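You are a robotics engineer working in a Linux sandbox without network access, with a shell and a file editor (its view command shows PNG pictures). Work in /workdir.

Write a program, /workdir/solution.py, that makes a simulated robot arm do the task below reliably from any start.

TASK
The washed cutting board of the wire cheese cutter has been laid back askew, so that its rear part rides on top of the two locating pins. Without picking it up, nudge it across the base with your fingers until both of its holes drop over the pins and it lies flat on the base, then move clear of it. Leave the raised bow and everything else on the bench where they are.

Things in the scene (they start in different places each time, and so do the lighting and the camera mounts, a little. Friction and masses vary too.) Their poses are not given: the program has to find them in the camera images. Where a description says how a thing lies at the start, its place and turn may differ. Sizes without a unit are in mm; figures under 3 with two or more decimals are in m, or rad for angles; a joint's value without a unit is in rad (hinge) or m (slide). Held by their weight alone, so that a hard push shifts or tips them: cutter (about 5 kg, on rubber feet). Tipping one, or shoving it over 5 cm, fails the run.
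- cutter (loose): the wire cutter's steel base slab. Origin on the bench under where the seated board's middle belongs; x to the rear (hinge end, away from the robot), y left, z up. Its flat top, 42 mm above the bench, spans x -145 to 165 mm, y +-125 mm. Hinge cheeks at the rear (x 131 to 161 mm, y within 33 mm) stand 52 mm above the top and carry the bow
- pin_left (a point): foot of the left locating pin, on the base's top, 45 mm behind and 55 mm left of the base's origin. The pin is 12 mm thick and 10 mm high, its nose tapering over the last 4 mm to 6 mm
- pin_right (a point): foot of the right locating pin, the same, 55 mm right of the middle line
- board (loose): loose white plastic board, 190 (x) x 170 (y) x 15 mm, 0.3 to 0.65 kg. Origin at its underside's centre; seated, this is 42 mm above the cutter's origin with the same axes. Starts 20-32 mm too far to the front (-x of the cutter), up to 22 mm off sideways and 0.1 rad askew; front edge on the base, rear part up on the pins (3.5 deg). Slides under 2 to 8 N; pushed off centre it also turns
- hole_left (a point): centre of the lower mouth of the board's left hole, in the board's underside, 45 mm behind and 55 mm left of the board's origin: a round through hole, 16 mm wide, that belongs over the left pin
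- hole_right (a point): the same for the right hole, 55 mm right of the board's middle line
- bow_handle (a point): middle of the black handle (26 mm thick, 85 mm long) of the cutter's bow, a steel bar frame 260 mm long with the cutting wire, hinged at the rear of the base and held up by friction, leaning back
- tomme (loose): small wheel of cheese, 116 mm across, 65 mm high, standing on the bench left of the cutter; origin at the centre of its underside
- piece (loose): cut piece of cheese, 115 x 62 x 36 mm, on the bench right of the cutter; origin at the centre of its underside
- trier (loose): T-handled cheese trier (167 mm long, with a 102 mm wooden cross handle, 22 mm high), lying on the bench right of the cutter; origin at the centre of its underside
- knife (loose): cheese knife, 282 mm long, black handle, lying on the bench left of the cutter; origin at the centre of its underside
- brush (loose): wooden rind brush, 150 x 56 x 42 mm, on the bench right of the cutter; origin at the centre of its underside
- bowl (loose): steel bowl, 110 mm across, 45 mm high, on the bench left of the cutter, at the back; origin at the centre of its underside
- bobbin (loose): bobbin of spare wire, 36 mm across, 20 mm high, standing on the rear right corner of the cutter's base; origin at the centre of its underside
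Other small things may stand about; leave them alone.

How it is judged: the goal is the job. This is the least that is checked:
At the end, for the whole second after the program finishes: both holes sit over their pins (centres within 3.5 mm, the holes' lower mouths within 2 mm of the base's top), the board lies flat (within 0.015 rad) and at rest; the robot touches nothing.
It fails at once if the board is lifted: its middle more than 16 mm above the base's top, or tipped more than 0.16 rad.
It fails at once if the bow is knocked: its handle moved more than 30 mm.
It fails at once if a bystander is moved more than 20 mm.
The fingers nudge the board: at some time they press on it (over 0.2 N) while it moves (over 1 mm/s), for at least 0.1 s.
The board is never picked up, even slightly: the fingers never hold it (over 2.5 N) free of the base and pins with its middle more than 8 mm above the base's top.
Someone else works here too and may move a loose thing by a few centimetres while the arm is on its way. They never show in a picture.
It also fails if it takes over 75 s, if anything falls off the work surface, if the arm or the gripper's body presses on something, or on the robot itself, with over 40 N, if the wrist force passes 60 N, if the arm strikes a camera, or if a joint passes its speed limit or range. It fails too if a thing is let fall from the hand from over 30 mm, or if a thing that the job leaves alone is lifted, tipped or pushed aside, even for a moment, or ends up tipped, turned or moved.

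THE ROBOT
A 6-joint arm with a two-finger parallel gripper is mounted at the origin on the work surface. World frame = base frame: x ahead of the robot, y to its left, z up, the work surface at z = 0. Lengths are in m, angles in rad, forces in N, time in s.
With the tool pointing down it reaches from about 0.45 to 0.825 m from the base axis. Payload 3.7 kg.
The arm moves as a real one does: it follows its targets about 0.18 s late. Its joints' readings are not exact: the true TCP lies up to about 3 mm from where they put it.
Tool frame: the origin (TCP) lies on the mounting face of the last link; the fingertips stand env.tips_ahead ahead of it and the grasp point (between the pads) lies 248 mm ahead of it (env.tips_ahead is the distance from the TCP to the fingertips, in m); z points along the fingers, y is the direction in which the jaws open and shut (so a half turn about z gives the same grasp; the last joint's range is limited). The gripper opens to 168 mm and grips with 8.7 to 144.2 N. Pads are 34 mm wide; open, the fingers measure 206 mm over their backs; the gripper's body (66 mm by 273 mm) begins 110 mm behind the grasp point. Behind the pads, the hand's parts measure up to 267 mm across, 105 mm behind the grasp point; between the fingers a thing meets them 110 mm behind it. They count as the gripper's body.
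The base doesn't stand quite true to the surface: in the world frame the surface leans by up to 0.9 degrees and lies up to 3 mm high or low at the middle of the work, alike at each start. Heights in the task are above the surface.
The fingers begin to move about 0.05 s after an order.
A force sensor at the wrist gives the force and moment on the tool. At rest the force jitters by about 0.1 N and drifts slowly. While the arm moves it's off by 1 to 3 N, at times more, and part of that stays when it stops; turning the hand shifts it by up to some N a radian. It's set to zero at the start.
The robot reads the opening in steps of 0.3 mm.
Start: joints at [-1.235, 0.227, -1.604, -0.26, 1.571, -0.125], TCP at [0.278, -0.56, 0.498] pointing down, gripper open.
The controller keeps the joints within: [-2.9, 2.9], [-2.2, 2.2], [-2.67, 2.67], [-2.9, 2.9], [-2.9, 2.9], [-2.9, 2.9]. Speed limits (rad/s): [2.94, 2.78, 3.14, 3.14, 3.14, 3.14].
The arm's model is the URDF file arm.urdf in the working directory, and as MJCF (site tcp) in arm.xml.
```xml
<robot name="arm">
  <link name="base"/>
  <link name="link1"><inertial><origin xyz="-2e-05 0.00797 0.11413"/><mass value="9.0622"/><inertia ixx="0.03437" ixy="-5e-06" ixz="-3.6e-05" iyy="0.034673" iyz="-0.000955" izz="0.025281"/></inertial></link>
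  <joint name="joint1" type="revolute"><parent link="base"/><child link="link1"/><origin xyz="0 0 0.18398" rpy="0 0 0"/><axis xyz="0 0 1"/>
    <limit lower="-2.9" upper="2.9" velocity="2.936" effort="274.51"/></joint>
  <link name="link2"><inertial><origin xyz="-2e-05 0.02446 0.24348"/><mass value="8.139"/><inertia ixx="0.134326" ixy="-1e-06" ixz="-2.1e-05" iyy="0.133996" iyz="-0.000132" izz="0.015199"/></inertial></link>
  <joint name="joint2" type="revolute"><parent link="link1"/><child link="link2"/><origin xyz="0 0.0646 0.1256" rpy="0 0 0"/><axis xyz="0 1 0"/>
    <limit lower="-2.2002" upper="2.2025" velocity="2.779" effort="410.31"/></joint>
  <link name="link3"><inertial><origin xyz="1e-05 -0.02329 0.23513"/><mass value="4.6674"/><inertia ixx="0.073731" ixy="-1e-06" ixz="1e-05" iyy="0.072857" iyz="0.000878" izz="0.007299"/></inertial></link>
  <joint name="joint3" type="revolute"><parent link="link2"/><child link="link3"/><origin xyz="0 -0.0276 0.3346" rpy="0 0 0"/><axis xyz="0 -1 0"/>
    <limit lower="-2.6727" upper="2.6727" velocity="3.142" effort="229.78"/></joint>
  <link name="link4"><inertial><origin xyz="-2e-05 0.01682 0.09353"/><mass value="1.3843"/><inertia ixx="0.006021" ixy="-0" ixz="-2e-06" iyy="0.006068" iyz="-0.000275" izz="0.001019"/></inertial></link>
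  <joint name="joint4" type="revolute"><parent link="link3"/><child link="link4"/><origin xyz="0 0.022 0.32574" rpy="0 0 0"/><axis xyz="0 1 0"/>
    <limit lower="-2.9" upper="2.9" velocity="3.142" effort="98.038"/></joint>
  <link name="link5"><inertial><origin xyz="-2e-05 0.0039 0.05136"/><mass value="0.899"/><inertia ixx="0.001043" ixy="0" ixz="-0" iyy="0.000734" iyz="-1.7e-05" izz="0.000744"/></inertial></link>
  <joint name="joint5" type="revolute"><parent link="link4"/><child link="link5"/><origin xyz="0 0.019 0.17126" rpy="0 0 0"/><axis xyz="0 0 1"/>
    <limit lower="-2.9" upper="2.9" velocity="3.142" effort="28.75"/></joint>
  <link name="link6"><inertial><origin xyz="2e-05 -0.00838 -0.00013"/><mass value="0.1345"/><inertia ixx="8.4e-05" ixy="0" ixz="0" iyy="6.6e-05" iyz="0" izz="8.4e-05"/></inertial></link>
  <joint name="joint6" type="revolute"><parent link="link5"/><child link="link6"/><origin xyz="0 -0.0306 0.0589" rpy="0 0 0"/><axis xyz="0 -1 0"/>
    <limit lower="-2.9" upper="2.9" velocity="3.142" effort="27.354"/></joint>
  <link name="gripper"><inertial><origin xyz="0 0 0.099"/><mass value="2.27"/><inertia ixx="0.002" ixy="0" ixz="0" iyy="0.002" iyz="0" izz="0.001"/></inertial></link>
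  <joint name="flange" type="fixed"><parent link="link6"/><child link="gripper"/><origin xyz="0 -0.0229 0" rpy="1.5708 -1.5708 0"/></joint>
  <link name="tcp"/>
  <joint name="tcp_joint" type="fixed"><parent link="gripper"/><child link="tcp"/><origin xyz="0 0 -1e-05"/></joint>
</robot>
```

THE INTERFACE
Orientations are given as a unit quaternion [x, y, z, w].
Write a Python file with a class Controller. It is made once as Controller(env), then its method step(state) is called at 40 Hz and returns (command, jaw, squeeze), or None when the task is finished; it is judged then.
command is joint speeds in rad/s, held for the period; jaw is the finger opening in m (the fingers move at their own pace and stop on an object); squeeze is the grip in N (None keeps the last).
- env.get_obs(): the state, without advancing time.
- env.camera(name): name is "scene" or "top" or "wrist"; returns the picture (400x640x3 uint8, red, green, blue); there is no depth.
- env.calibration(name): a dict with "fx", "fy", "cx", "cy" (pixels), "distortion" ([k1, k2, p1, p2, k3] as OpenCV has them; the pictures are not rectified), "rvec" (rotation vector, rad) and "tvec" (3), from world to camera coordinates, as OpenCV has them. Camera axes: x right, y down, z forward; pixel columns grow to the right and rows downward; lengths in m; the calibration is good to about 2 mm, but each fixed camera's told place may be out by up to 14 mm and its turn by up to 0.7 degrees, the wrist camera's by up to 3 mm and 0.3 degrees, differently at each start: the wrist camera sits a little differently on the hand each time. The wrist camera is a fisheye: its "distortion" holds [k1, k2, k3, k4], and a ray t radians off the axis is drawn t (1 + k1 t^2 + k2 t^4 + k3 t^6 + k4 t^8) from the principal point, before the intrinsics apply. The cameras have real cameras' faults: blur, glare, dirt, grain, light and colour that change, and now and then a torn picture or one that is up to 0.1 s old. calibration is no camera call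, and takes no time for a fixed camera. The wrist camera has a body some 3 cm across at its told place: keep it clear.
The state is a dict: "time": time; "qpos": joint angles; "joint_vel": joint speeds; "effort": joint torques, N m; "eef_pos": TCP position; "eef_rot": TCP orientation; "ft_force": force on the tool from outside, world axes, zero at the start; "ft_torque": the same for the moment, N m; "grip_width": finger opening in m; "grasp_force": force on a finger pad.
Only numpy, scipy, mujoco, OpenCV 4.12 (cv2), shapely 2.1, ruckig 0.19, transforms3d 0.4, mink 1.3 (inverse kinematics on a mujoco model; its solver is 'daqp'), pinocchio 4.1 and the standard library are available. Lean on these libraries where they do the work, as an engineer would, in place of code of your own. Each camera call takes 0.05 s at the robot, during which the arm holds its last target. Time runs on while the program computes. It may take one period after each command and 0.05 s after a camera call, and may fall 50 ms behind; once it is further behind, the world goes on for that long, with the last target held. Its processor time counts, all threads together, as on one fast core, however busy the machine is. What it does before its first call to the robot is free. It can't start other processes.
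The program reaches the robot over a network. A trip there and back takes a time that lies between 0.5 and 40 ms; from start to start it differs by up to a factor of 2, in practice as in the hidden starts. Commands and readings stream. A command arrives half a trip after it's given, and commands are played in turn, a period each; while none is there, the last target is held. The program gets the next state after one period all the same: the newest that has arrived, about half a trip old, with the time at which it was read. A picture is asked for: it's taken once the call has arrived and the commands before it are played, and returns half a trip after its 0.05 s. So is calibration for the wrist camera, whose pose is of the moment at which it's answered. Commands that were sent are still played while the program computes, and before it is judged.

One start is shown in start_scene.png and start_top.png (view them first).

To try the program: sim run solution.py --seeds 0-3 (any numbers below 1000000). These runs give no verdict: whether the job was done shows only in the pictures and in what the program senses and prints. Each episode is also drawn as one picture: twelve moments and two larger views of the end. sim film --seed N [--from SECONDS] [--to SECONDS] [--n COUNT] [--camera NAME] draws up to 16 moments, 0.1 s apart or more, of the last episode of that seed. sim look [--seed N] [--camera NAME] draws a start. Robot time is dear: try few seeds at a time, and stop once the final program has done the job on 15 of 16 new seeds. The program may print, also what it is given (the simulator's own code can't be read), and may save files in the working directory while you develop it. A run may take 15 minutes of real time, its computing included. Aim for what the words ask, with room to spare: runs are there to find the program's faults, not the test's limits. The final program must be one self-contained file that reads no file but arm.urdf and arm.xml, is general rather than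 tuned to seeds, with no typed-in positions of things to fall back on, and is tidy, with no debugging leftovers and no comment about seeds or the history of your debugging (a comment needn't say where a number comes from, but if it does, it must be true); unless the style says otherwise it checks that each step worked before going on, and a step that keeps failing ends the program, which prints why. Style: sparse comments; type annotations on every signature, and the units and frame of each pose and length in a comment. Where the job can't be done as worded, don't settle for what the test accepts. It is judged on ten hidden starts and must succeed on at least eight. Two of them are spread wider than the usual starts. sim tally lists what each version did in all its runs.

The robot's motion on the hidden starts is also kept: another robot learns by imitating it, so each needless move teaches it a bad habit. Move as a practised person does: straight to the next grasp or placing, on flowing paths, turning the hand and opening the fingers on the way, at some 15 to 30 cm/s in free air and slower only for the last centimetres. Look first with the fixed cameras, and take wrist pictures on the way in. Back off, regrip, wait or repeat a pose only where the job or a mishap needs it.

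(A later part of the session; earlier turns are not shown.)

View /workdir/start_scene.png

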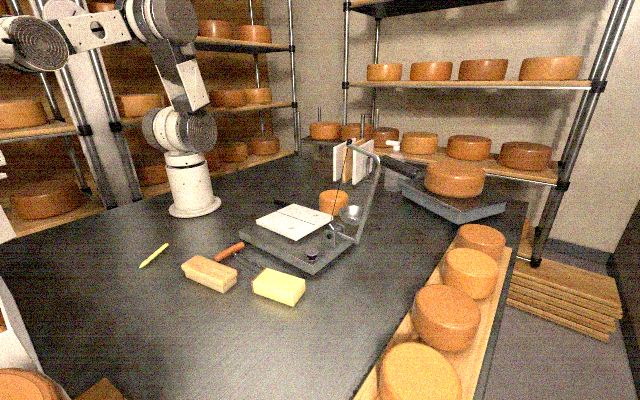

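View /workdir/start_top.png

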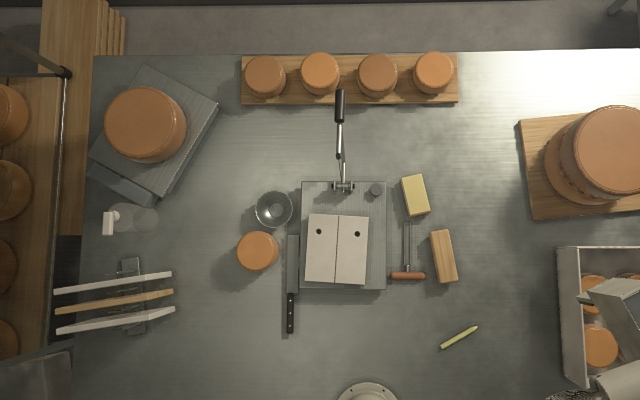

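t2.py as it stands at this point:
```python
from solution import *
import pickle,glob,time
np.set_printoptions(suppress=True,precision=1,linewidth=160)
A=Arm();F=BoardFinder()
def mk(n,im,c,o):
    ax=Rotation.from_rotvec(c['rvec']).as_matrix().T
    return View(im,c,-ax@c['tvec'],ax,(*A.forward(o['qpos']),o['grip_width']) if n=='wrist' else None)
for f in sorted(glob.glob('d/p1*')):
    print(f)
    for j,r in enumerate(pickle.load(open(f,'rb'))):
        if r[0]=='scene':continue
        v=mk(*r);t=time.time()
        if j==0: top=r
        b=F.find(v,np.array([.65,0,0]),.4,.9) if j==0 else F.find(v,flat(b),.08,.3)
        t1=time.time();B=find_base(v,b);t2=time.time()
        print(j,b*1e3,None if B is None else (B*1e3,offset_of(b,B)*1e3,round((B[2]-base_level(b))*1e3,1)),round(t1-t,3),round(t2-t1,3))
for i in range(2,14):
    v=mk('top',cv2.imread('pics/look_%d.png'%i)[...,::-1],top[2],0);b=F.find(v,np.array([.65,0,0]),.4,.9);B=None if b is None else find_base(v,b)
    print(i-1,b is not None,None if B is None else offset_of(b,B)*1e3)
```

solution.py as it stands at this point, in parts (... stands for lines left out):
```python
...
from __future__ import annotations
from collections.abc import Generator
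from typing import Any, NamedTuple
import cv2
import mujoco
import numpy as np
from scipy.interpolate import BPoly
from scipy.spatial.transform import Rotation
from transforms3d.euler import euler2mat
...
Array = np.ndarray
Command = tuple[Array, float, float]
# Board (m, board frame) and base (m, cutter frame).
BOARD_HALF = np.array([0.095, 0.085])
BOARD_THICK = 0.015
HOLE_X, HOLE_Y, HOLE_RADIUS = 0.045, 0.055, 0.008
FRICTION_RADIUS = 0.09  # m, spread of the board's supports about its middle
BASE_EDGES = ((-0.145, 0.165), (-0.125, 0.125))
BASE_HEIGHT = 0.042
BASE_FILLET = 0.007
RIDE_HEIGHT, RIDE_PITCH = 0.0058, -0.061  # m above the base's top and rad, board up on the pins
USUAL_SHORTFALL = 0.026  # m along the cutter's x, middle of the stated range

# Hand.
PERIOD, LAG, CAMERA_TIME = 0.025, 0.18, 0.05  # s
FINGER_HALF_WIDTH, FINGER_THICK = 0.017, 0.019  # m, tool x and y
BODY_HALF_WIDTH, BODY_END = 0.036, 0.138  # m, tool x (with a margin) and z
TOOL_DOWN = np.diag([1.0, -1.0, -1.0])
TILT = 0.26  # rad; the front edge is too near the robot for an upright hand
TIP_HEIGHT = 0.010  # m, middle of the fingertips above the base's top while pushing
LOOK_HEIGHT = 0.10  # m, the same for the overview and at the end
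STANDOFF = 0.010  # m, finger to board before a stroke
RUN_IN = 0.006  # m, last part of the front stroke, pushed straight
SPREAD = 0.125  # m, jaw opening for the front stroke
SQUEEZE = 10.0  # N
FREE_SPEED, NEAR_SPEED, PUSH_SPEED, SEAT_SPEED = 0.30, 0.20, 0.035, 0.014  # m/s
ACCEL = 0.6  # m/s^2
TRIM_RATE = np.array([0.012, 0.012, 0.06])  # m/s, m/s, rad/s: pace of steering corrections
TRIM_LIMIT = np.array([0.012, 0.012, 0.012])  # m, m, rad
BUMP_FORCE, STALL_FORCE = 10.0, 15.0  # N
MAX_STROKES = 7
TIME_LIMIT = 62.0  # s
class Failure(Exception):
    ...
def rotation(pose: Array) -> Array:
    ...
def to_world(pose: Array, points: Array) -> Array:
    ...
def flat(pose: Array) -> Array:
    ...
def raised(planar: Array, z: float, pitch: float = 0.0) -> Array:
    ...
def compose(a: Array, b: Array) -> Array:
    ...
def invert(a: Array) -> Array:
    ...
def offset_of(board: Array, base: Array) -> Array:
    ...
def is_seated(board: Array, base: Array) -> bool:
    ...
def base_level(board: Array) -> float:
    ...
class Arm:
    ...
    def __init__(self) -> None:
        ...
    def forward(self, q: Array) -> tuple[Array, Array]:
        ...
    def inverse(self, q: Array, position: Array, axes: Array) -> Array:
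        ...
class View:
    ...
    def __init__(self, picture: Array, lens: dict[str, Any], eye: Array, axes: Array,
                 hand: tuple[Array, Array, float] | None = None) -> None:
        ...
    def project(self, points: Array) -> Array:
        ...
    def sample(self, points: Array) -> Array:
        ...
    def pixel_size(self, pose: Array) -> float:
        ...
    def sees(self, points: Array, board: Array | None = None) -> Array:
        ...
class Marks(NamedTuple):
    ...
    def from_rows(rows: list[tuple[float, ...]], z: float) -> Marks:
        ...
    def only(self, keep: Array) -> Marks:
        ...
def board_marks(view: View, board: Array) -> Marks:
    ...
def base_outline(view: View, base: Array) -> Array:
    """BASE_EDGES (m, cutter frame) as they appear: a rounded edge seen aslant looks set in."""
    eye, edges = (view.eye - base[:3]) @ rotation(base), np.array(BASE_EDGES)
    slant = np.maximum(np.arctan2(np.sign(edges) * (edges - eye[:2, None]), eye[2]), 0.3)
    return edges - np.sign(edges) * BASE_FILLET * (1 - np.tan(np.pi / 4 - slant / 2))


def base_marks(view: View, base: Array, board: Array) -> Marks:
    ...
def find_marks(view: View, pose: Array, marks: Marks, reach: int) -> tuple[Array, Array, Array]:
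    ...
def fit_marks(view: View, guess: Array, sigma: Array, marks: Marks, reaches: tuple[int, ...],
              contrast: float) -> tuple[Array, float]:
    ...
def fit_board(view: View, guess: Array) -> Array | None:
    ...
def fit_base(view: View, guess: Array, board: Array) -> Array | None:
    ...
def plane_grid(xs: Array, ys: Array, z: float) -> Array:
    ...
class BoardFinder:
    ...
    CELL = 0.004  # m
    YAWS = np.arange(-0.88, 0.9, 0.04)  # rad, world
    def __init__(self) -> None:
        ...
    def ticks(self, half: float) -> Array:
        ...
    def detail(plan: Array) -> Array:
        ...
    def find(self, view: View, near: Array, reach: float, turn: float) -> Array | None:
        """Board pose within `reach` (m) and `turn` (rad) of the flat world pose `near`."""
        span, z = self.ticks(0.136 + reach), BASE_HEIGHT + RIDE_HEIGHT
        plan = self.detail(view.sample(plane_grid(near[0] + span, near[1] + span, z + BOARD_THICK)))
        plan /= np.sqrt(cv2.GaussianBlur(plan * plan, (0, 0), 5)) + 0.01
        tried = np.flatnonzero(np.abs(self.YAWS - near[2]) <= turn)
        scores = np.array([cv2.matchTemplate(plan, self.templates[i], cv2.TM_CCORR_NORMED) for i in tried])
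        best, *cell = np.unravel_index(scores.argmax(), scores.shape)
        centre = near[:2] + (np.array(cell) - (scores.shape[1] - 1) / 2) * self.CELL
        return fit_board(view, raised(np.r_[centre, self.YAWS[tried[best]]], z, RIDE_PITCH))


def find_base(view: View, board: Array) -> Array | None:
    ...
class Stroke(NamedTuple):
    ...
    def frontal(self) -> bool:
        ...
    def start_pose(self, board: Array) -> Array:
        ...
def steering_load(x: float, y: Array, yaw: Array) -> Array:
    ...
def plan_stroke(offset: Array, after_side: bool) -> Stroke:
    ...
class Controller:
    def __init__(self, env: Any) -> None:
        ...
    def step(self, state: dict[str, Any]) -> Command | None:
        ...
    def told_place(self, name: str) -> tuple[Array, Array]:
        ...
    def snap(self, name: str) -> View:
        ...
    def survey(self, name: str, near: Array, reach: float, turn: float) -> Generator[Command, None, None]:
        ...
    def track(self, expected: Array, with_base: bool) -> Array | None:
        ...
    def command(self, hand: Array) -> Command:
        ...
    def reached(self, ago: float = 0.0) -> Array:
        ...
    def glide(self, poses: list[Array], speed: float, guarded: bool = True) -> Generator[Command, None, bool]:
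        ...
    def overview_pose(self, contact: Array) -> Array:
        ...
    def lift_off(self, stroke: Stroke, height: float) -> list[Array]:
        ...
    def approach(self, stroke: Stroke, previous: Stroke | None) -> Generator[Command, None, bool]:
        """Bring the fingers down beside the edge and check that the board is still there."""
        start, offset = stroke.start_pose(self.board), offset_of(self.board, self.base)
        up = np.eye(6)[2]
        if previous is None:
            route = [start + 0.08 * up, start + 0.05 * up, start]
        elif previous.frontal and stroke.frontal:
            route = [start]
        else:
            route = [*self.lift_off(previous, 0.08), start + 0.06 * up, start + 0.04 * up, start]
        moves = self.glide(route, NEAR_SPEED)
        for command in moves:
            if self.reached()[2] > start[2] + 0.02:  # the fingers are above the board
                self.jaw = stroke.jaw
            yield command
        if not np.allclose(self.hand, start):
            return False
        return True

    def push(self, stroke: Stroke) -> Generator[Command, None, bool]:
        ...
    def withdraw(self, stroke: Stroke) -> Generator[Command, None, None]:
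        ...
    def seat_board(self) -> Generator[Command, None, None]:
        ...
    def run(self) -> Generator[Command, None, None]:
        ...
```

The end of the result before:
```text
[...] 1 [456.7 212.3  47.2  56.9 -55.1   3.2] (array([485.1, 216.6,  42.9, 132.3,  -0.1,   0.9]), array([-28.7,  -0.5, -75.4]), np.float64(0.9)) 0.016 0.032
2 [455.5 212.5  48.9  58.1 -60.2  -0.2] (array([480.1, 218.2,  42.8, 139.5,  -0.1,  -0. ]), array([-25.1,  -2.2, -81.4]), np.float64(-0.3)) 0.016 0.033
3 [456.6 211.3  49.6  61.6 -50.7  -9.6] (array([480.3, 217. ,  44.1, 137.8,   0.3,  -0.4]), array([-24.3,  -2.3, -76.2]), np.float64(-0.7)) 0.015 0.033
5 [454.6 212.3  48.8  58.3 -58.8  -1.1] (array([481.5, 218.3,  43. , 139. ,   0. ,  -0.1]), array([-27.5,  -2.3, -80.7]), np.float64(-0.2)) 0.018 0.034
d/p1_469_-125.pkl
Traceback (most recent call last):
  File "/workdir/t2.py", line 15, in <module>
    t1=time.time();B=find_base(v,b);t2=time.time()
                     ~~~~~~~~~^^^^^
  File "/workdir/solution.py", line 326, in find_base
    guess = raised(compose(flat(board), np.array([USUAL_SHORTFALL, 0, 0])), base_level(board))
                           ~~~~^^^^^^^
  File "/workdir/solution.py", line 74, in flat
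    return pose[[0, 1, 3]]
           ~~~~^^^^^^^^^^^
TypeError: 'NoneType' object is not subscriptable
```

```bash
cd /workdir; python - <<'E'
s=open('solution.py').read()
s=s.replace("""        return fit_board(view, raised(np.r_[centre, self.YAWS[tried[best]]], z, RIDE_PITCH))
""","""        rough = raised(np.r_[centre, self.YAWS[tried[best]]], z, RIDE_PITCH)
        board = fit_board(view, rough)
        if board is None and view.hand is None and scores.max() > 0.35:
            return rough  # good enough to aim the wrist camera
        return board
""")
open('solution.py','w').write(s)
s=open('t2.py').read()
s=s.replace("for i in range(2,14)","""        if j and B is not None:
            m=base_marks(v,B,b);px,nn,pk=find_marks(v,B,m,4);W=to_world(B,m.points);d=v.project(to_world(B,m.points+.001*m.normals))-v.project(W)
            e=((px-v.project(W))*nn).sum(1)/(d*nn).sum(1)
            print('      ',*['%s n%d e%.1f s%.1f c%.3f |'%(nm,k.sum(),np.median(e[k]),np.median(abs(e[k]-np.median(e[k]))),np.median(pk[k])) for nm,k in zip('FBRL',(m.normals[:,0]<0,m.normals[:,0]>0,m.normals[:,1]<0,m.normals[:,1]>0)) if k.any()])
for i in range(2,14)""")
open('t2.py','w').write(s)
E
OMP_NUM_THREADS=1 python t2.py
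```

```text
d/p1_453_203.pkl
0 [454.9 204.4  47.8  59.6 -61.    0. ] (array([481.6, 208.9,  42.1, 136.8,   0. ,   0.2]), array([-27.1,  -0.7, -77.2]), np.float64(0.1)) 0.084 0.031
1 [456.7 212.3  47.2  56.9 -55.1   3.2] (array([485.1, 216.6,  42.9, 132.3,  -0.1,   0.9]), array([-28.7,  -0.5, -75.4]), np.float64(0.9)) 0.015 0.032
       F n12 e-0.1 s0.1 c0.125 | B n8 e-3.6 s0.7 c0.081 | R n19 e0.3 s0.1 c0.495 | L n19 e1.2 s0.4 c0.103 |
2 [455.5 212.5  48.9  58.1 -60.2  -0.2] (array([480.1, 218.2,  42.8, 139.5,  -0.1,  -0. ]), array([-25.1,  -2.2, -81.4]), np.float64(-0.3)) 0.016 0.033
       F n8 e-2.6 s0.5 c0.109 | B n8 e-0.1 s0.0 c0.155 | R n19 e0.2 s0.5 c0.402 | L n19 e-0.0 s0.1 c0.202 |
3 [456.6 211.3  49.6  61.6 -50.7  -9.6] (array([480.3, 217. ,  44.1, 137.8,   0.3,  -0.4]), array([-24.3,  -2.3, -76.2]), np.float64(-0.7)) 0.015 0.032
       B n8 e0.1 s0.1 c0.101 | R n12 e0.1 s0.2 c0.303 | L n17 e-0.2 s0.5 c0.076 |
5 [454.6 212.3  48.8  58.3 -58.8  -1.1] (array([481.5, 218.3,  43. , 139. ,   0. ,  -0.1]), array([-27.5,  -2.3, -80.7]), np.float64(-0.2)) 0.017 0.031
       F n13 e0.0 s0.1 c0.193 | R n14 e-0.0 s0.3 c0.253 | L n16 e-0.1 s0.1 c0.225 |
d/p1_469_-125.pkl
0 [ 470.  -128.    47.8 -160.   -61.     0. ] (array([ 491.6, -112.2,   42. , -229. ,    0. ,   -0.1]), array([-17.4, -20.3,  69. ]), np.float64(-0.0)) 0.067 0.032
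1 [ 485.6 -127.4   46.9 -151.7  -62.5   -8.1] (array([ 510.4, -115.8,   41. , -244. ,   -0.4,    0.6]), array([-21.3, -17.3,  92.3]), np.float64(0.1)) 0.015 0.032
       F n15 e-0.3 s0.1 c0.096 | B n8 e-1.4 s0.6 c0.117 | R n19 e0.2 s0.4 c0.385 | L n19 e0.7 s0.6 c0.108 |
2 [ 485.  -126.8   48.7 -149.2  -64.6  -11.3] (array([ 508. , -113.4,   41.8, -237.8,   -0.3,   -0.1]), array([-19.2, -18.4,  88.7]), np.float64(-0.8)) 0.015 0.031
       F n9 e-2.3 s0.1 c0.140 | B n8 e-0.2 s0.1 c0.149 | R n19 e-0.0 s0.3 c0.365 | L n19 e-0.1 s0.1 c0.199 |
3 [ 484.8 -126.1   46.9 -151.1  -61.4   -7.3] (array([ 475.6, -105.1,   41. , -244. ,   -0.1,   -0. ]), array([ 14. , -18.2,  92.9]), np.float64(-0.0)) 0.015 0.031
       B n8 e-0.7 s1.8 c0.016 | R n10 e-0.1 s0.1 c0.277 | L n17 e-0.1 s0.8 c0.023 |
5 [ 484.7 -126.8   49.3 -150.   -63.8   -9. ] (array([ 509.7, -113.8,   42.7, -240.9,   -0.2,   -0.2]), array([-21.2, -18.5,  90.9]), np.float64(-0.6)) 0.017 0.032
       F n15 e-0.0 s0.3 c0.093 | R n13 e-0.1 s0.1 c0.257 | L n14 e-0.2 s0.2 c0.216 |
d/p1_537_-56.pkl
0 [539.6 -56.8  48.1  39.3 -60.9  -0. ] (array([561.8, -69.6,  42.3, 128.5,   0. ,  -0. ]), array([-20.4,  15.5, -89.2]), np.float64(-0.1)) 0.073 0.032
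1 [531.  -64.8  48.7  37.2 -66.6  -3.2] (array([554.2, -78.4,  42.1, 131.6,  -0.3,   0.2]), array([-21.2,  16.5, -94.4]), np.float64(-0.3)) 0.016 0.033
       F n15 e-0.7 s0.2 c0.076 | B n8 e-1.1 s0.8 c0.071 | R n19 e0.1 s0.1 c0.407 | L n6 e1.6 s0.2 c0.120 |
2 [529.6 -64.1  49.2  39.5 -62.7  -5.8] (array([551.7, -76.9,  42.2, 135. ,  -0.4,  -0. ]), array([-20.1,  15.6, -95.5]), np.float64(-1.1)) 0.016 0.035
       F n7 e-0.9 s0.4 c0.044 | B n8 e-0.2 s0.1 c0.105 | R n19 e-0.1 s0.2 c0.294 | L n19 e-0.4 s0.6 c0.088 |
3 [529.9 -64.9  49.4  44.7 -54.2  -9.7] (array([551.6, -77.1,  43.7, 130.2,   0.2,  -0.2]), array([-19.9,  14.9, -85.5]), np.float64(-0.5)) 0.015 0.032
       B n8 e-0.7 s0.8 c0.053 | R n12 e-0.0 s0.0 c0.602 | L n5 e-0.6 s0.4 c0.093 |
5 [528.8 -64.4  49.8  39.4 -65.7  -0.9] (array([552.2, -77.8,  43.2, 133.1,  -0.2,  -0.1]), array([-21.4,  16.4, -93.7]), np.float64(-0.4)) 0.019 0.032
       F n9 e-0.0 s0.1 c0.055 | R n16 e-0.1 s0.2 c0.163 | L n16 e-0.0 s0.3 c0.076 |
d/p1_573_-29.pkl
0 [ 573.5  -28.5   47.8 -195.8  -61.    -0. ] (array([ 601.7,  -42.9,   41.9, -183.7,    0. ,    0. ]), array([-30.4,   9. , -12.2]), np.float64(-0.1)) 0.067 0.03
1 [ 577.9  -29.6   46.4 -194.7  -53.1    4.3] (array([ 605. ,  -44.1,   42.3, -189.3,   -0.1,    0.9]), array([-29.3,   9.1,  -5.4]), np.float64(0.9)) 0.016 0.033
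       F n15 e-3.0 s0.9 c0.127 | B n8 e-0.9 s1.0 c0.159 | R n19 e0.3 s0.1 c0.256 | L n19 e0.7 s0.5 c0.077 |
2 [ 577.1  -29.7   47.2 -195.1  -60.8   -0.2] (array([ 603.8,  -42.9,   40.4, -180.2,    0. ,   -0.1]), array([-28.7,   8.2, -14.9]), np.float64(-1.0)) 0.016 0.033
       F n8 e-2.3 s0.1 c0.148 | B n8 e-0.2 s0.1 c0.208 | R n19 e-0.1 s0.3 c0.308 | L n19 e-0.1 s0.2 c0.153 |
3 [ 577.3  -30.8   47.3 -197.4  -59.1   -4.7] (array([ 566.3,  -32.6,   42.3, -213.2,    0.2,    0.3]), array([10.4,  4.1, 15.9]), np.float64(0.6)) 0.016 0.035
       B n8 e-2.1 s1.7 c0.033 | R n10 e0.3 s0.6 c0.154 | L n14 e0.1 s1.1 c0.047 |
5 [ 576.4  -30.    47.  -195.1  -58.1    0.4] (array([ 604.9,  -43.9,   40.7, -178.3,    0.1,   -0. ]), array([-30.5,   8.7, -16.8]), np.float64(-0.8)) 0.018 0.033
       F n14 e-0.0 s0.2 c0.190 | R n15 e-0.1 s0.2 c0.166 | L n15 e0.0 s0.2 c0.194 |
1 True [-24.6  14.2   8.2]
2 True [-21.  -13.1 -46. ]
3 True [-27.5   0.7  52. ]
4 True [-27.1  25.9   1.6]
5 True [-25.9  -3.6 -95.6]
6 True [-22.2   7.6  38.5]
7 True [-20.  -18.6  58.7]
8 True [-27.1   0.4 -86.4]
9 True [-20.   15.2 -87.9]
10 True [-30.4   9.  -12.2]
11 True [-18.3 -20.3  80.6]
12 True [-29.8   8.9  71.3]
```

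```bash
cd /workdir; python - <<'E'
s=open('solution.py').read()
s=s.replace("""    slant = np.maximum(np.arctan2(np.sign(edges) * (edges - eye[:2, None]), eye[2]), 0.3)
    return edges - np.sign(edges) * BASE_FILLET * (1 - np.tan(np.pi / 4 - slant / 2))
""","""    slant = np.arctan2(np.sign(edges) * (edges - eye[:2, None]), eye[2])
    inset = BASE_FILLET * (1 - np.tan(np.pi / 4 - slant / 2))
    return edges - np.sign(edges) * np.maximum(inset, BASE_SHADING[:, None])
""")
s=s.replace("BASE_FILLET = 0.007\n","BASE_FILLET = 0.007\nBASE_SHADING = np.array([0.0038, 0.0019])  # how far inside its ends and sides the top darkens\n")
s=s.replace("""        if not np.allclose(self.hand, start):
            return False
        return True
""","""        return bool(np.allclose(self.hand, start))
""")
open('solution.py','w').write(s)
E
cat > wrap.py <<'E'

import pickle as _pk
np.set_printoptions(suppress=True,precision=1,linewidth=170)
_C=Controller; _fm=fit_marks; _sh=[]
def fit_marks(*a):
    r=_fm(*a); _sh.append(round(r[1],2)); return r
class Controller(_C):
    def __init__(s,env):
        s.V=[];s.S=[];super().__init__(env)
    def step(s,st):
        r=super().step(st); s.S.append(np.r_[st['time'],st['ft_force'],st['eef_pos']+Rotation.from_quat(st['eef_rot']).as_matrix()[:,2]*.2599,st['grip_width'],s.hand])
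        if r is None:
            n='d/r_%s.pkl'%s.tag; print(n); _pk.dump((s.V,np.array(s.S)),open(n,'wb'))
        return r
    def snap(s,n):
        v=super().snap(n); s.V.append([s.state['time'],n,dict(v.__dict__)]); return v
    def rep(s,k):
        s.V[-1]+=[s.board,s.base]
        print('%5.2f'%s.state['time'],k,'off',offset_of(s.board,s.base)*1e3,'tilt',s.board[4:]*1e3,'base',s.base[:4]*1e3,'F',s.state['ft_force'],_sh); _sh.clear()
    def survey(s,name,*a):
        yield from super().survey(name,*a); s.rep(name)
        if not hasattr(s,'tag'): s.tag='%d_%d'%tuple(s.board[:2]*1e3)
    def track(s,*a):
        r=super().track(*a); s.rep('trk' if r is not None else 'MISS'); return r
    def push(s,st):
        print('push',st.contact*1e3,st.goal*1e3,'jaw',round(s.state['grip_width'],3)); r=yield from super().push(st)
        if not r: print('push FAILED',s.state['time'],s.state['ft_force'])
        return r
E
cat solution.py wrap.py > dev.py; sim run dev.py --seeds 8-10
```

```text
seed 8: ran (12.4 s, 0.09 s of it while the program computed)
  peaks (forces smoothed over 0.04 s; joint_speed as a share of its limit): {'wrist_N': 3.1, 'joint_speed': 0.24}
  printed:
     0.17 top off [-26.2  -0.6 -78.6] tilt [-61.   0.] base [480.7 208.7  42.4 138.1] F [-0.1  0.1 -0.1] [0.92, 1.0]
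     3.67 wrist off [-27.1  -2.2 -78.9] tilt [-57.8  -2. ] base [481.7 218.6  42.8 140. ] F [1.6 0.7 0. ] [0.97, 0.98]
    push [  50. -104.    0.] [-27.1   2.  -52.5] jaw 0.001
     5.29 trk off [-25.9  -3.1 -76. ] tilt [-51.6  -6.5] base [481.7 218.6  42.8 140. ] F [ 1.   0.1 -0.2] [1.0]
     5.57 trk off [-27.7  -2.  -75.2] tilt [-43.2  -6.2] base [483.  218.   42.8 142.8] F [ 0.7  0.2 -0.2] [1.0]
     5.84 trk off [-27.8  -0.3 -61.6] tilt [-49.9  -6.2] base [483.  218.   42.8 142.8] F [ 0.8 -0.9 -0.3] [1.0]
     6.17 trk off [-28.7   2.3 -36.7] tilt [-45.5  -6.2] base [483.  218.   42.8 142.8] F [ 0.9 -1.2  0.4] [1.0]
    push [-114.8    0.     0. ] [0. 0. 0.] jaw 0.125
     8.12 trk off [-27.9   2.1 -42.6] tilt [-54.8  -2.6] base [481.  218.1  42.9 139.5] F [-0.   0.2 -0.3] [0.93, 1.0]
     8.32 trk off [-28.    2.1 -41.9] tilt [-53.5  -3.6] base [481.1 218.1  43.1 138.4] F [ 1.2  0.2 -0.2] [0.95, 0.95]
     8.53 trk off [-26.3   2.7 -32.1] tilt [-54.9  -2.3] base [481.6 218.2  43.2 139.9] F [-1.3  0.4  0.5] [0.96, 0.92]
     8.72 trk off [-21.7   2.2 -23.4] tilt [-56.4  -3.3] base [482.2 218.2  43.3 140.6] F [-1.3  0.6  1.3] [0.97, 0.95]
     8.93 trk off [-16.8   1.1 -16.9] tilt [-58.4  -3.7] base [482.2 218.3  43.2 141.3] F [-0.6  0.5  0.3] [0.95, 0.92]
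     9.18 trk off [-9.8  0.3 -8.5] tilt [-61.1  -3.7] base [481.9 218.2  43.3 143. ] F [-0.9 -0.3  0.9] [0.96, 0.9]
     9.43 trk off [-6.1 -0.1 -1.7] tilt [-60.4  -3.8] base [482.5 218.3  43.3 142.6] F [ 0.9  0.3 -0.6] [0.94, 0.93]
     9.88 trk off [0.4 0.7 1.5] tilt [ 6.  -1.8] base [481.1 218.2  42.9 137.8] F [ 1.   0.3 -0. ] [0.97, 1.0]
    11.10 wrist off [0.1 0.9 1.7] tilt [ 4.7 -7. ] base [482.  218.4  42.4 137.9] F [ 1.7  0.4 -0.3] [1.0, 1.0]
    The board lies flat over both pins.
    d/r_454_204.pkl
seed 9: ran (11.12 s, 0.13 s of it while the program computed)
  peaks (forces smoothed over 0.04 s; joint_speed as a share of its limit): {'wrist_N': 3.86, 'joint_speed': 0.21}
  printed:
     0.16 top off [-18.9  15.4 -87.2] tilt [-60.9  -0. ] base [560.3 -69.8  42.4 126.5] F [ 0.2 -0.1  0.1] [0.99, 0.97]
     3.11 wrist off [-21.5  16.1 -89.9] tilt [-65.2   0.7] base [552.8 -76.9  42.7 130.5] F [-0.3  0.9 -0.6] [0.84, 1.0]
    push [-45. 104.   0.] [-21.5  -0.2   0.8] jaw 0.001
     4.41 MISS off [-21.5  16.1 -89.9] tilt [-65.2   0.7] base [552.8 -76.9  42.7 130.5] F [-0.4  1.1 -0.2] [0.64]
     4.62 trk off [-22.9  15.9 -92.5] tilt [-61.6   7.9] base [552.8 -76.9  42.7 130.5] F [0.  0.5 0.2] [0.66]
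     4.82 trk off [-22.7  14.8 -83.5] tilt [-57.3   9.2] base [552.8 -76.9  42.7 130.5] F [0.1 1.7 1. ] [0.66]
     5.09 trk off [-22.2   7.8 -40.2] tilt [-53.4   2.5] base [552.8 -76.9  42.7 130.5] F [-0.2  1.  -0.9] [0.68]
     5.37 trk off [-22.    4.  -26.5] tilt [-50.9  10.6] base [552.8 -76.9  42.7 130.5] F [-0.   1.5 -0.3] [0.66]
     5.72 trk off [-21.8   0.2  -6.4] tilt [-56.4  11.4] base [552.8 -76.9  42.7 130.5] F [-0.4  1.1 -1. ] [0.66]
    push [-114.8    0.     0. ] [0. 0. 0.] jaw 0.124
     7.37 trk off [-20.2  -0.5  -6. ] tilt [-64.8  -1.4] base [551.6 -78.   43.2 134.3] F [-0.9 -0.8 -0.9] [0.87, 0.97]
     7.57 trk off [-20.5  -0.5  -7.2] tilt [-64.4  -4.8] base [552.1 -77.8  43.3 135. ] F [-0.9  0.5 -0.2] [0.89, 1.0]
     7.77 trk off [-19.3  -0.5  -9.2] tilt [-64.8  -4.9] base [552.5 -77.7  43.3 135.3] F [-2.4  0.3  2.5] [0.89, 0.95]
     7.97 trk off [-13.6  -0.2  -7.1] tilt [-66.4  -5. ] base [551.8 -77.7  43.1 136.1] F [-2.4 -0.1  2.7] [0.88, 0.92]
     8.24 trk off [-7.4  0.2 -1.5] tilt [-66.9  -5.5] base [551.6 -77.8  43.2 135.1] F [-1.2  0.2  1.5] [0.89, 0.85]
     8.53 trk off [ 1.3  0.4 -1.1] tilt [-2.4 -5.2] base [552.  -77.8  43.2 134.7] F [-0.9 -0.1  0.1] [0.87, 0.85]
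     9.78 wrist off [0.7 0.1 1.3] tilt [ 2.  -2.8] base [553.6 -76.7  42.5 132.3] F [0.6 0.  0.3] [1.0, 0.86]
    The board lies flat over both pins.
    d/r_539_-56.pkl
seed 10: ran (11.55 s, 0.08 s of it while the program computed)
  peaks (forces smoothed over 0.04 s; joint_speed as a share of its limit): {'wrist_N': 2.59, 'joint_speed': 0.22}
  printed:
     0.16 top off [-28.6   9.  -12.7] tilt [-61.  -0.] base [ 600.   -42.6   42.  -183.1] F [ 0.  -0.1 -0.1] [1.0, 1.0]
     3.23 wrist off [-30.1   9.9 -14.1] tilt [-57.1  -0.2] base [ 604.8  -44.2   41.2 -177.9] F [ 0.6 -0.2 -0.7] [0.98, 0.73]
    push [-10. 104.   0.] [-30.1   0.1  -2. ] jaw 0.001
     4.56 trk off [-32.    7.5  -8.3] tilt [-64.7 -13. ] base [ 604.8  -44.2   41.2 -177.9] F [ 0.1 -0.4  0.3] [0.94]
     4.79 trk off [-29.9   7.9 -13.9] tilt [-66.  -12.6] base [ 602.6  -46.    41.2 -172.1] F [-0.3 -0.2 -0.2] [0.94]
     5.07 trk off [-29.8  10.2 -13.6] tilt [-66.5 -11.6] base [ 602.6  -46.    41.2 -172.1] F [ 0.3 -0.3 -0. ] [0.95]
     5.34 trk off [-30.2   6.4  -9.1] tilt [-67.5 -13.5] base [ 602.6  -46.    41.2 -172.1] F [0.3 0.5 0.5] [0.95]
     5.67 trk off [-30.4   1.3  -6.4] tilt [-67.  -13.7] base [ 602.6  -46.    41.2 -172.1] F [-0.   0.9  0.8] [0.95]
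    push [-114.8    0.     0. ] [0. 0. 0.] jaw 0.125
     7.42 trk off [-28.7  -0.7  -9.9] tilt [-57.1  -0.5] base [ 602.4  -43.5   41.3 -176.6] F [-0.6 -0.  -0.4] [0.94, 0.83]
     7.62 trk off [-28.4  -0.8  -7.5] tilt [-56.8  -0.5] base [ 602.2  -43.5   41.2 -179.3] F [-0.2 -0.4  0.5] [0.96, 0.86]
     7.82 trk off [-28.2  -0.5  -6.3] tilt [-59.   -0.5] base [ 602.5  -43.5   41.2 -176.4] F [-1.4 -0.1  1.6] [0.95, 0.8]
     8.02 trk off [-24.8   0.4  -3.7] tilt [-60.   -1.5] base [ 602.7  -43.6   41.3 -174. ] F [-1.5 -0.7  0. ] [0.94, 0.86]
     8.22 trk off [-23.7   1.   -2.7] tilt [-62.4  -1.8] base [ 606.6  -44.4   41.5 -173.1] F [-2.4  0.1  1.2] [0.92, 0.92]
     8.44 trk off [-20.4   1.1  -0.1] tilt [-65.1  -1.8] base [ 610.1  -45.    41.2 -173.6] F [-1.2 -0.1  0.8] [0.91, 0.82]
     8.72 trk off [-8.   1.   1.7] tilt [-65.4  -1.5] base [ 606.6  -44.4   41.2 -173.3] F [-0.9 -0.2 -0.1] [0.93, 0.87]
     9.00 trk off [  0.2  -0.4 -12.8] tilt [ 1.1 -2.5] base [ 605.6  -44.2   41.  -175.8] F [-0.5 -0.1  0.1] [0.94, 0.79]
    10.25 wrist off [ 0.9 -0.  -7.3] tilt [ 1.3 -0. ] base [ 605.7  -43.6   40.6 -179. ] F [ 0.1 -1.3  0.6] [0.99, 1.0]
    The board lies flat over both pins.
    d/r_573_-28.pkl
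seed 8 drawn, picture: /workdir/pics/film_8_8.png
seed 9 drawn, picture: /workdir/pics/film_8_9.png
seed 10 drawn, picture: /workdir/pics/film_8_10.png
3 run
```

View /workdir/pics/film_8_9.png

```bash
cd /workdir; cat > show.py <<'E'
from solution import *
import pickle,sys
def load(n):
    V,S=pickle.load(open('d/r_%s.pkl'%n,'rb'))
    for r in V:
        v=View.__new__(View);v.__dict__=r[2];r[2]=v
    return V,S
def draw(r,marks=True):
    v=r[2];im=cv2.cvtColor(np.clip(np.exp(v.image)-10,0,255).astype('u1'),cv2.COLOR_GRAY2BGR)[:310,110:510];im=cv2.resize(im,None,fx=1.5,fy=1.5,interpolation=cv2.INTER_CUBIC)
    if len(r)>3 and marks:
        for P,c in ((to_world(r[3],board_marks(v,r[3]).points),(0,0,255)),(to_world(r[4],base_marks(v,r[4],r[3]).points),(0,255,0))):
            for u in v.project(P): cv2.circle(im,tuple(np.round((u-[110,0]+.5)*1.5-.5).astype(int)),0,c,-1)
    cv2.putText(im,'%.2f'%r[0],(5,20),0,.6,(0,255,255));return im
if __name__=='__main__':
    a=load('539_-56')[0];b=load('573_-28')[0]
    I=[draw(r) for r in (a[3],a[-3],a[-2],b[-6],b[-5],b[-4],b[-3],b[-2],b[-1])]
    cv2.imwrite('d/m.png',np.vstack([np.hstack(I[i:i+3]) for i in (0,3,6)]))
    np.set_printoptions(suppress=True,precision=1,linewidth=170)
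    S=load('573_-28')[1];S[:,4:]*=1e3;S[:,0]*=1e3
    print(S[110::5,:12])
E
python show.py
```

View /workdir/d/m.png

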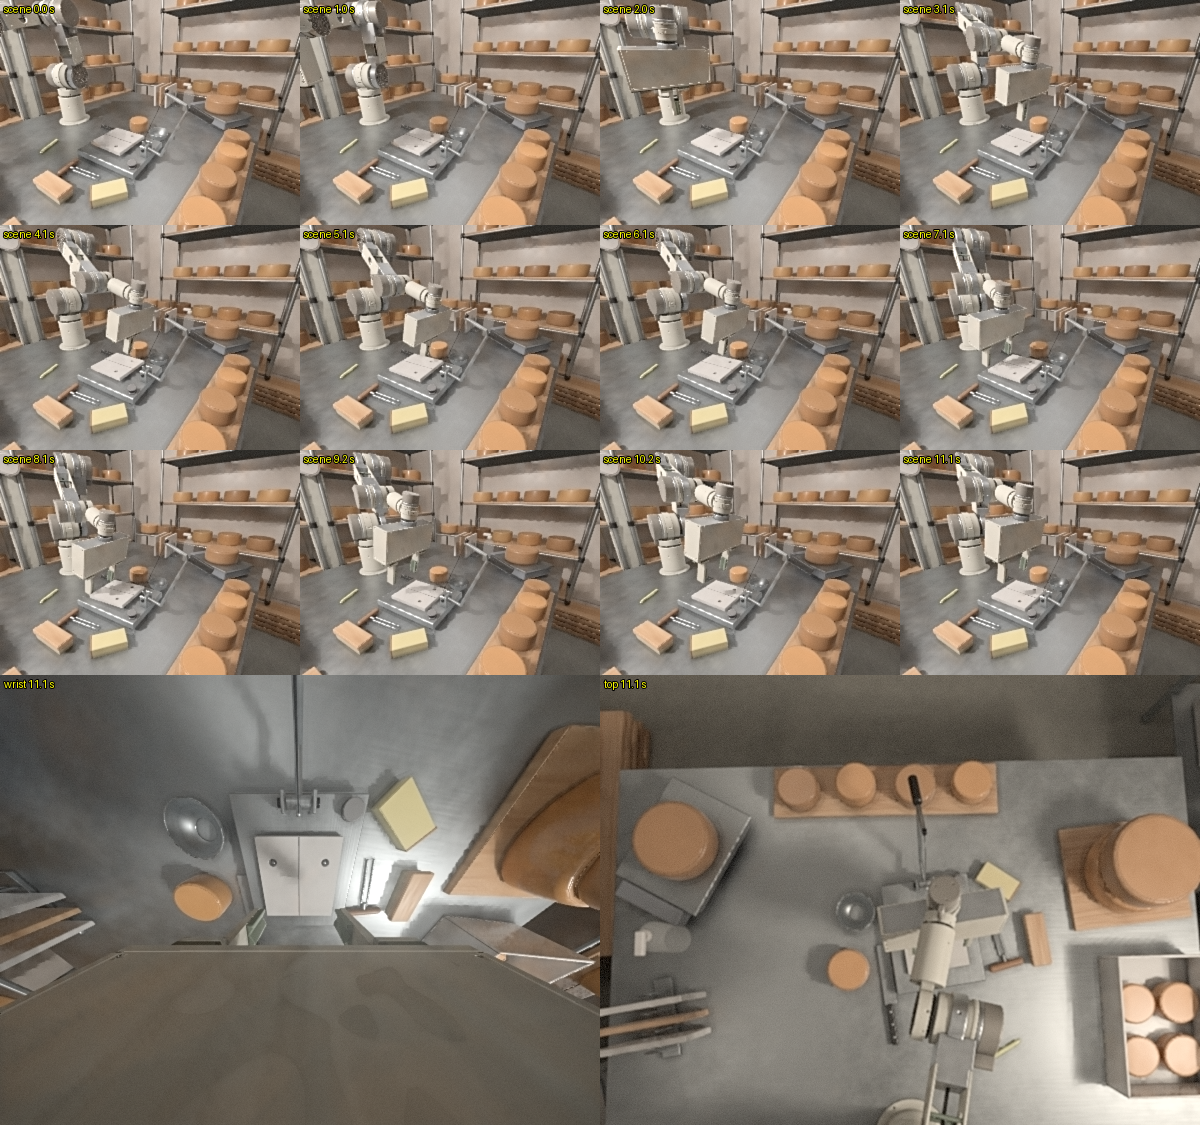

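```text
[[ 2883.3     0.2     0.7     0.4   559.     -5.    160.6     0.6   568.7    11.4   148.1  -208.4]
 [ 3008.3     1.      0.7    -0.7   565.6     6.2   152.9     0.6   571.7    17.3   143.6  -199. ]
 [ 3133.3     0.2    -0.9    -0.7   569.9    13.6   146.9     0.6   572.8    19.4   142.   -195.8]
 [ 3308.3     0.1    -0.     -0.5   572.6    18.2   143.3     0.6   573.6    23.    141.4  -195.6]
 [ 3433.3    -0.4    -1.2     0.5   573.9    20.    143.4     0.6   576.7    35.5   138.8  -194.9]
 [ 3558.3     0.2    -2.1    -0.6   576.5    28.    142.2     0.6   581.7    55.8   131.4  -193.7]
 [ 3683.3    -0.     -1.6     2.5   580.8    44.8   137.1     0.6   586.3    74.3   115.6  -192.6]
 [ 3808.3     0.4     0.1     1.4   585.5    65.1   125.      0.6   588.3    82.4    94.5  -192.1]
 [ 3933.3     1.1     1.1     1.2   588.8    79.1   106.4     0.6   588.8    84.3    76.5  -192. ]
 [ 4058.3     0.2     0.4    -1.4   589.1    84.5    86.4     0.6   588.9    84.7    63.3  -192. ]
 [ 4183.3     0.1     0.      0.2   589.2    85.8    70.5     0.6   588.9    84.7    54.9  -192. ]
 [ 4308.3    -0.6     0.1    -0.4   589.2    85.8    59.8     0.6   588.9    84.7    51.9  -192. ]
 [ 4433.3     0.2    -0.5    -0.6   589.3    85.6    54.5     0.6   588.1    80.4    51.9  -192. ]
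 [ 4608.3     0.3    -1.1    -0.3   588.9    81.8    52.8     0.6   587.2    76.1    51.9  -192. ]
 [ 4733.3     0.1    -0.5    -0.2   588.5    78.1    52.8     0.6   586.2    72.7    51.9  -189.2]
 [ 4916.7    -0.3    -0.1     0.4   587.5    73.6    52.9     0.6   585.4    70.2    51.9  -186.1]
 [ 5091.7     0.2     0.2    -0.1   586.3    70.8    52.7     0.6   584.4    67.9    51.9  -182. ]
 [ 5216.7     0.      0.8     0.7   585.7    69.2    52.7     0.6   583.6    64.9    51.9  -179.9]
 [ 5391.7     0.3     0.6    -0.    584.6    65.6    52.7     0.6   583.     62.7    51.9  -176.3]
 [ 5516.7     0.1     1.1     0.8   584.1    63.7    52.7     0.6   582.9    62.5    51.9  -176.3]
 [ 5691.7    -0.2     1.      1.    583.8    62.6    52.7     0.6   583.     63.     52.9  -176.3]
 [ 5816.7     0.6     0.2    -0.3   583.7    62.6    52.9     0.6   582.9    65.5    61.9  -176.3]
 [ 5941.7     0.3    -0.1    -1.3   582.1    63.3    56.5     0.6   576.6    64.1    79.2  -176.4]
 [ 6066.7     0.5     0.6    -0.1   579.6    64.2    69.7     0.6   559.4    54.2    93.7  -176.7]
 [ 6191.7    -0.2    -0.8    -0.    569.9    60.     87.2     4.    539.1    41.4   100.6  -177. ]
 [ 6316.7     1.7    -0.6    -0.9   552.8    49.     99.3    21.3   518.2    27.8   102.5  -177.4]
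 [ 6441.7    -0.8    -1.1     1.4   532.2    35.7   104.2    40.7   497.4    14.1   100.5  -177.7]
 [ 6566.7    -1.     -0.6    -0.2   511.5    22.    104.5    60.1   477.3     0.8    94.4  -178. ]
 [ 6691.7     0.6    -1.7     0.6   491.2     8.3   100.8    79.5   461.    -10.1    83.7  -178.3]
 [ 6816.7    -0.9    -1.1     1.2   473.3    -4.1    93.     98.9   452.3   -15.8    69.7  -178.4]
 [ 6941.7    -1.     -1.5     0.8   461.    -12.7    81.2   118.6   450.2   -17.2    57.2  -178.4]
 [ 7066.7     0.2    -0.9    -0.5   455.    -16.5    68.2   124.4   450.    -17.4    49.3  -178.4]
 [ 7191.7    -0.2    -1.     -1.2   452.5   -17.3    57.    125.    450.8   -17.5    46.9  -178.4]
 [ 7316.7    -0.5    -0.4    -0.5   451.4   -17.2    50.    125.    455.1   -18.3    46.9  -178.4]
 [ 7491.7     0.1    -0.1     0.5   454.9   -18.     47.9   125.    459.4   -19.1    46.9  -178.4]
 [ 7666.7     0.6    -0.6     0.4   460.3   -19.2    48.1   125.    463.    -19.1    46.9  -176.7]
 [ 7841.7    -1.     -0.5     1.3   463.4   -20.     47.6   125.    466.4   -19.5    46.9  -175.7]
 [ 7966.7    -1.8    -0.9     1.2   465.7   -20.2    47.6   125.    471.    -20.4    46.9  -175.1]
 [ 8141.7    -2.      0.6     1.7   470.2   -20.7    47.6   125.    475.7   -21.6    46.9  -173.9]
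 [ 8316.7    -1.6     0.      2.5   475.4   -21.6    47.5   125.    481.1   -23.2    46.9  -172.9]
 [ 8491.7    -0.1    -0.4     0.5   481.1   -22.8    47.6   125.    485.5   -24.5    46.9  -173.1]
 [ 8616.7    -1.7     0.1     2.4   484.4   -23.5    47.4   125.    489.1   -25.1    46.9  -173.1]
 [ 8800.      0.     -0.8    -0.5   489.3   -24.8    47.5   125.    490.9   -25.9    46.9  -174.2]
 [ 8925.     -0.6    -0.     -0.4   490.7   -25.5    47.4   125.    492.6   -26.2    46.9  -174.2]
 [ 9100.     -0.4    -0.7     0.2   492.8   -26.2    47.6   125.    490.4   -25.8    52.   -174.2]
 [ 9225.      0.3    -0.7    -1.8   491.1   -25.9    48.8   125.    488.4   -25.4    66.8  -174.5]
 [ 9350.     -0.8    -0.9    -2.9   488.3   -25.4    58.3   125.    494.5   -26.3    89.3  -175.8]
 [ 9475.     -1.9    -2.5    -1.8   491.8   -26.1    78.3   125.    509.7   -28.6   108.8  -178.3]
 [ 9600.     -1.2    -0.1     0.5   504.    -28.7   100.8   125.    529.3   -31.6   122.8  -181.4]
 [ 9725.      0.2    -0.6     1.6   521.2   -31.8   118.6   125.    547.    -34.4   131.4  -184.1]
 [ 9850.     -0.5    -0.3     1.    538.8   -34.6   129.3   125.    561.1   -36.6   136.6  -186.3]
 [ 9975.      0.3    -0.7     0.1   554.    -36.9   135.6   125.    570.8   -38.1   139.5  -187.8]
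 [10100.     -0.2    -0.7     0.2   565.7   -38.7   139.5   125.    575.8   -38.9   140.9  -188.6]]
```

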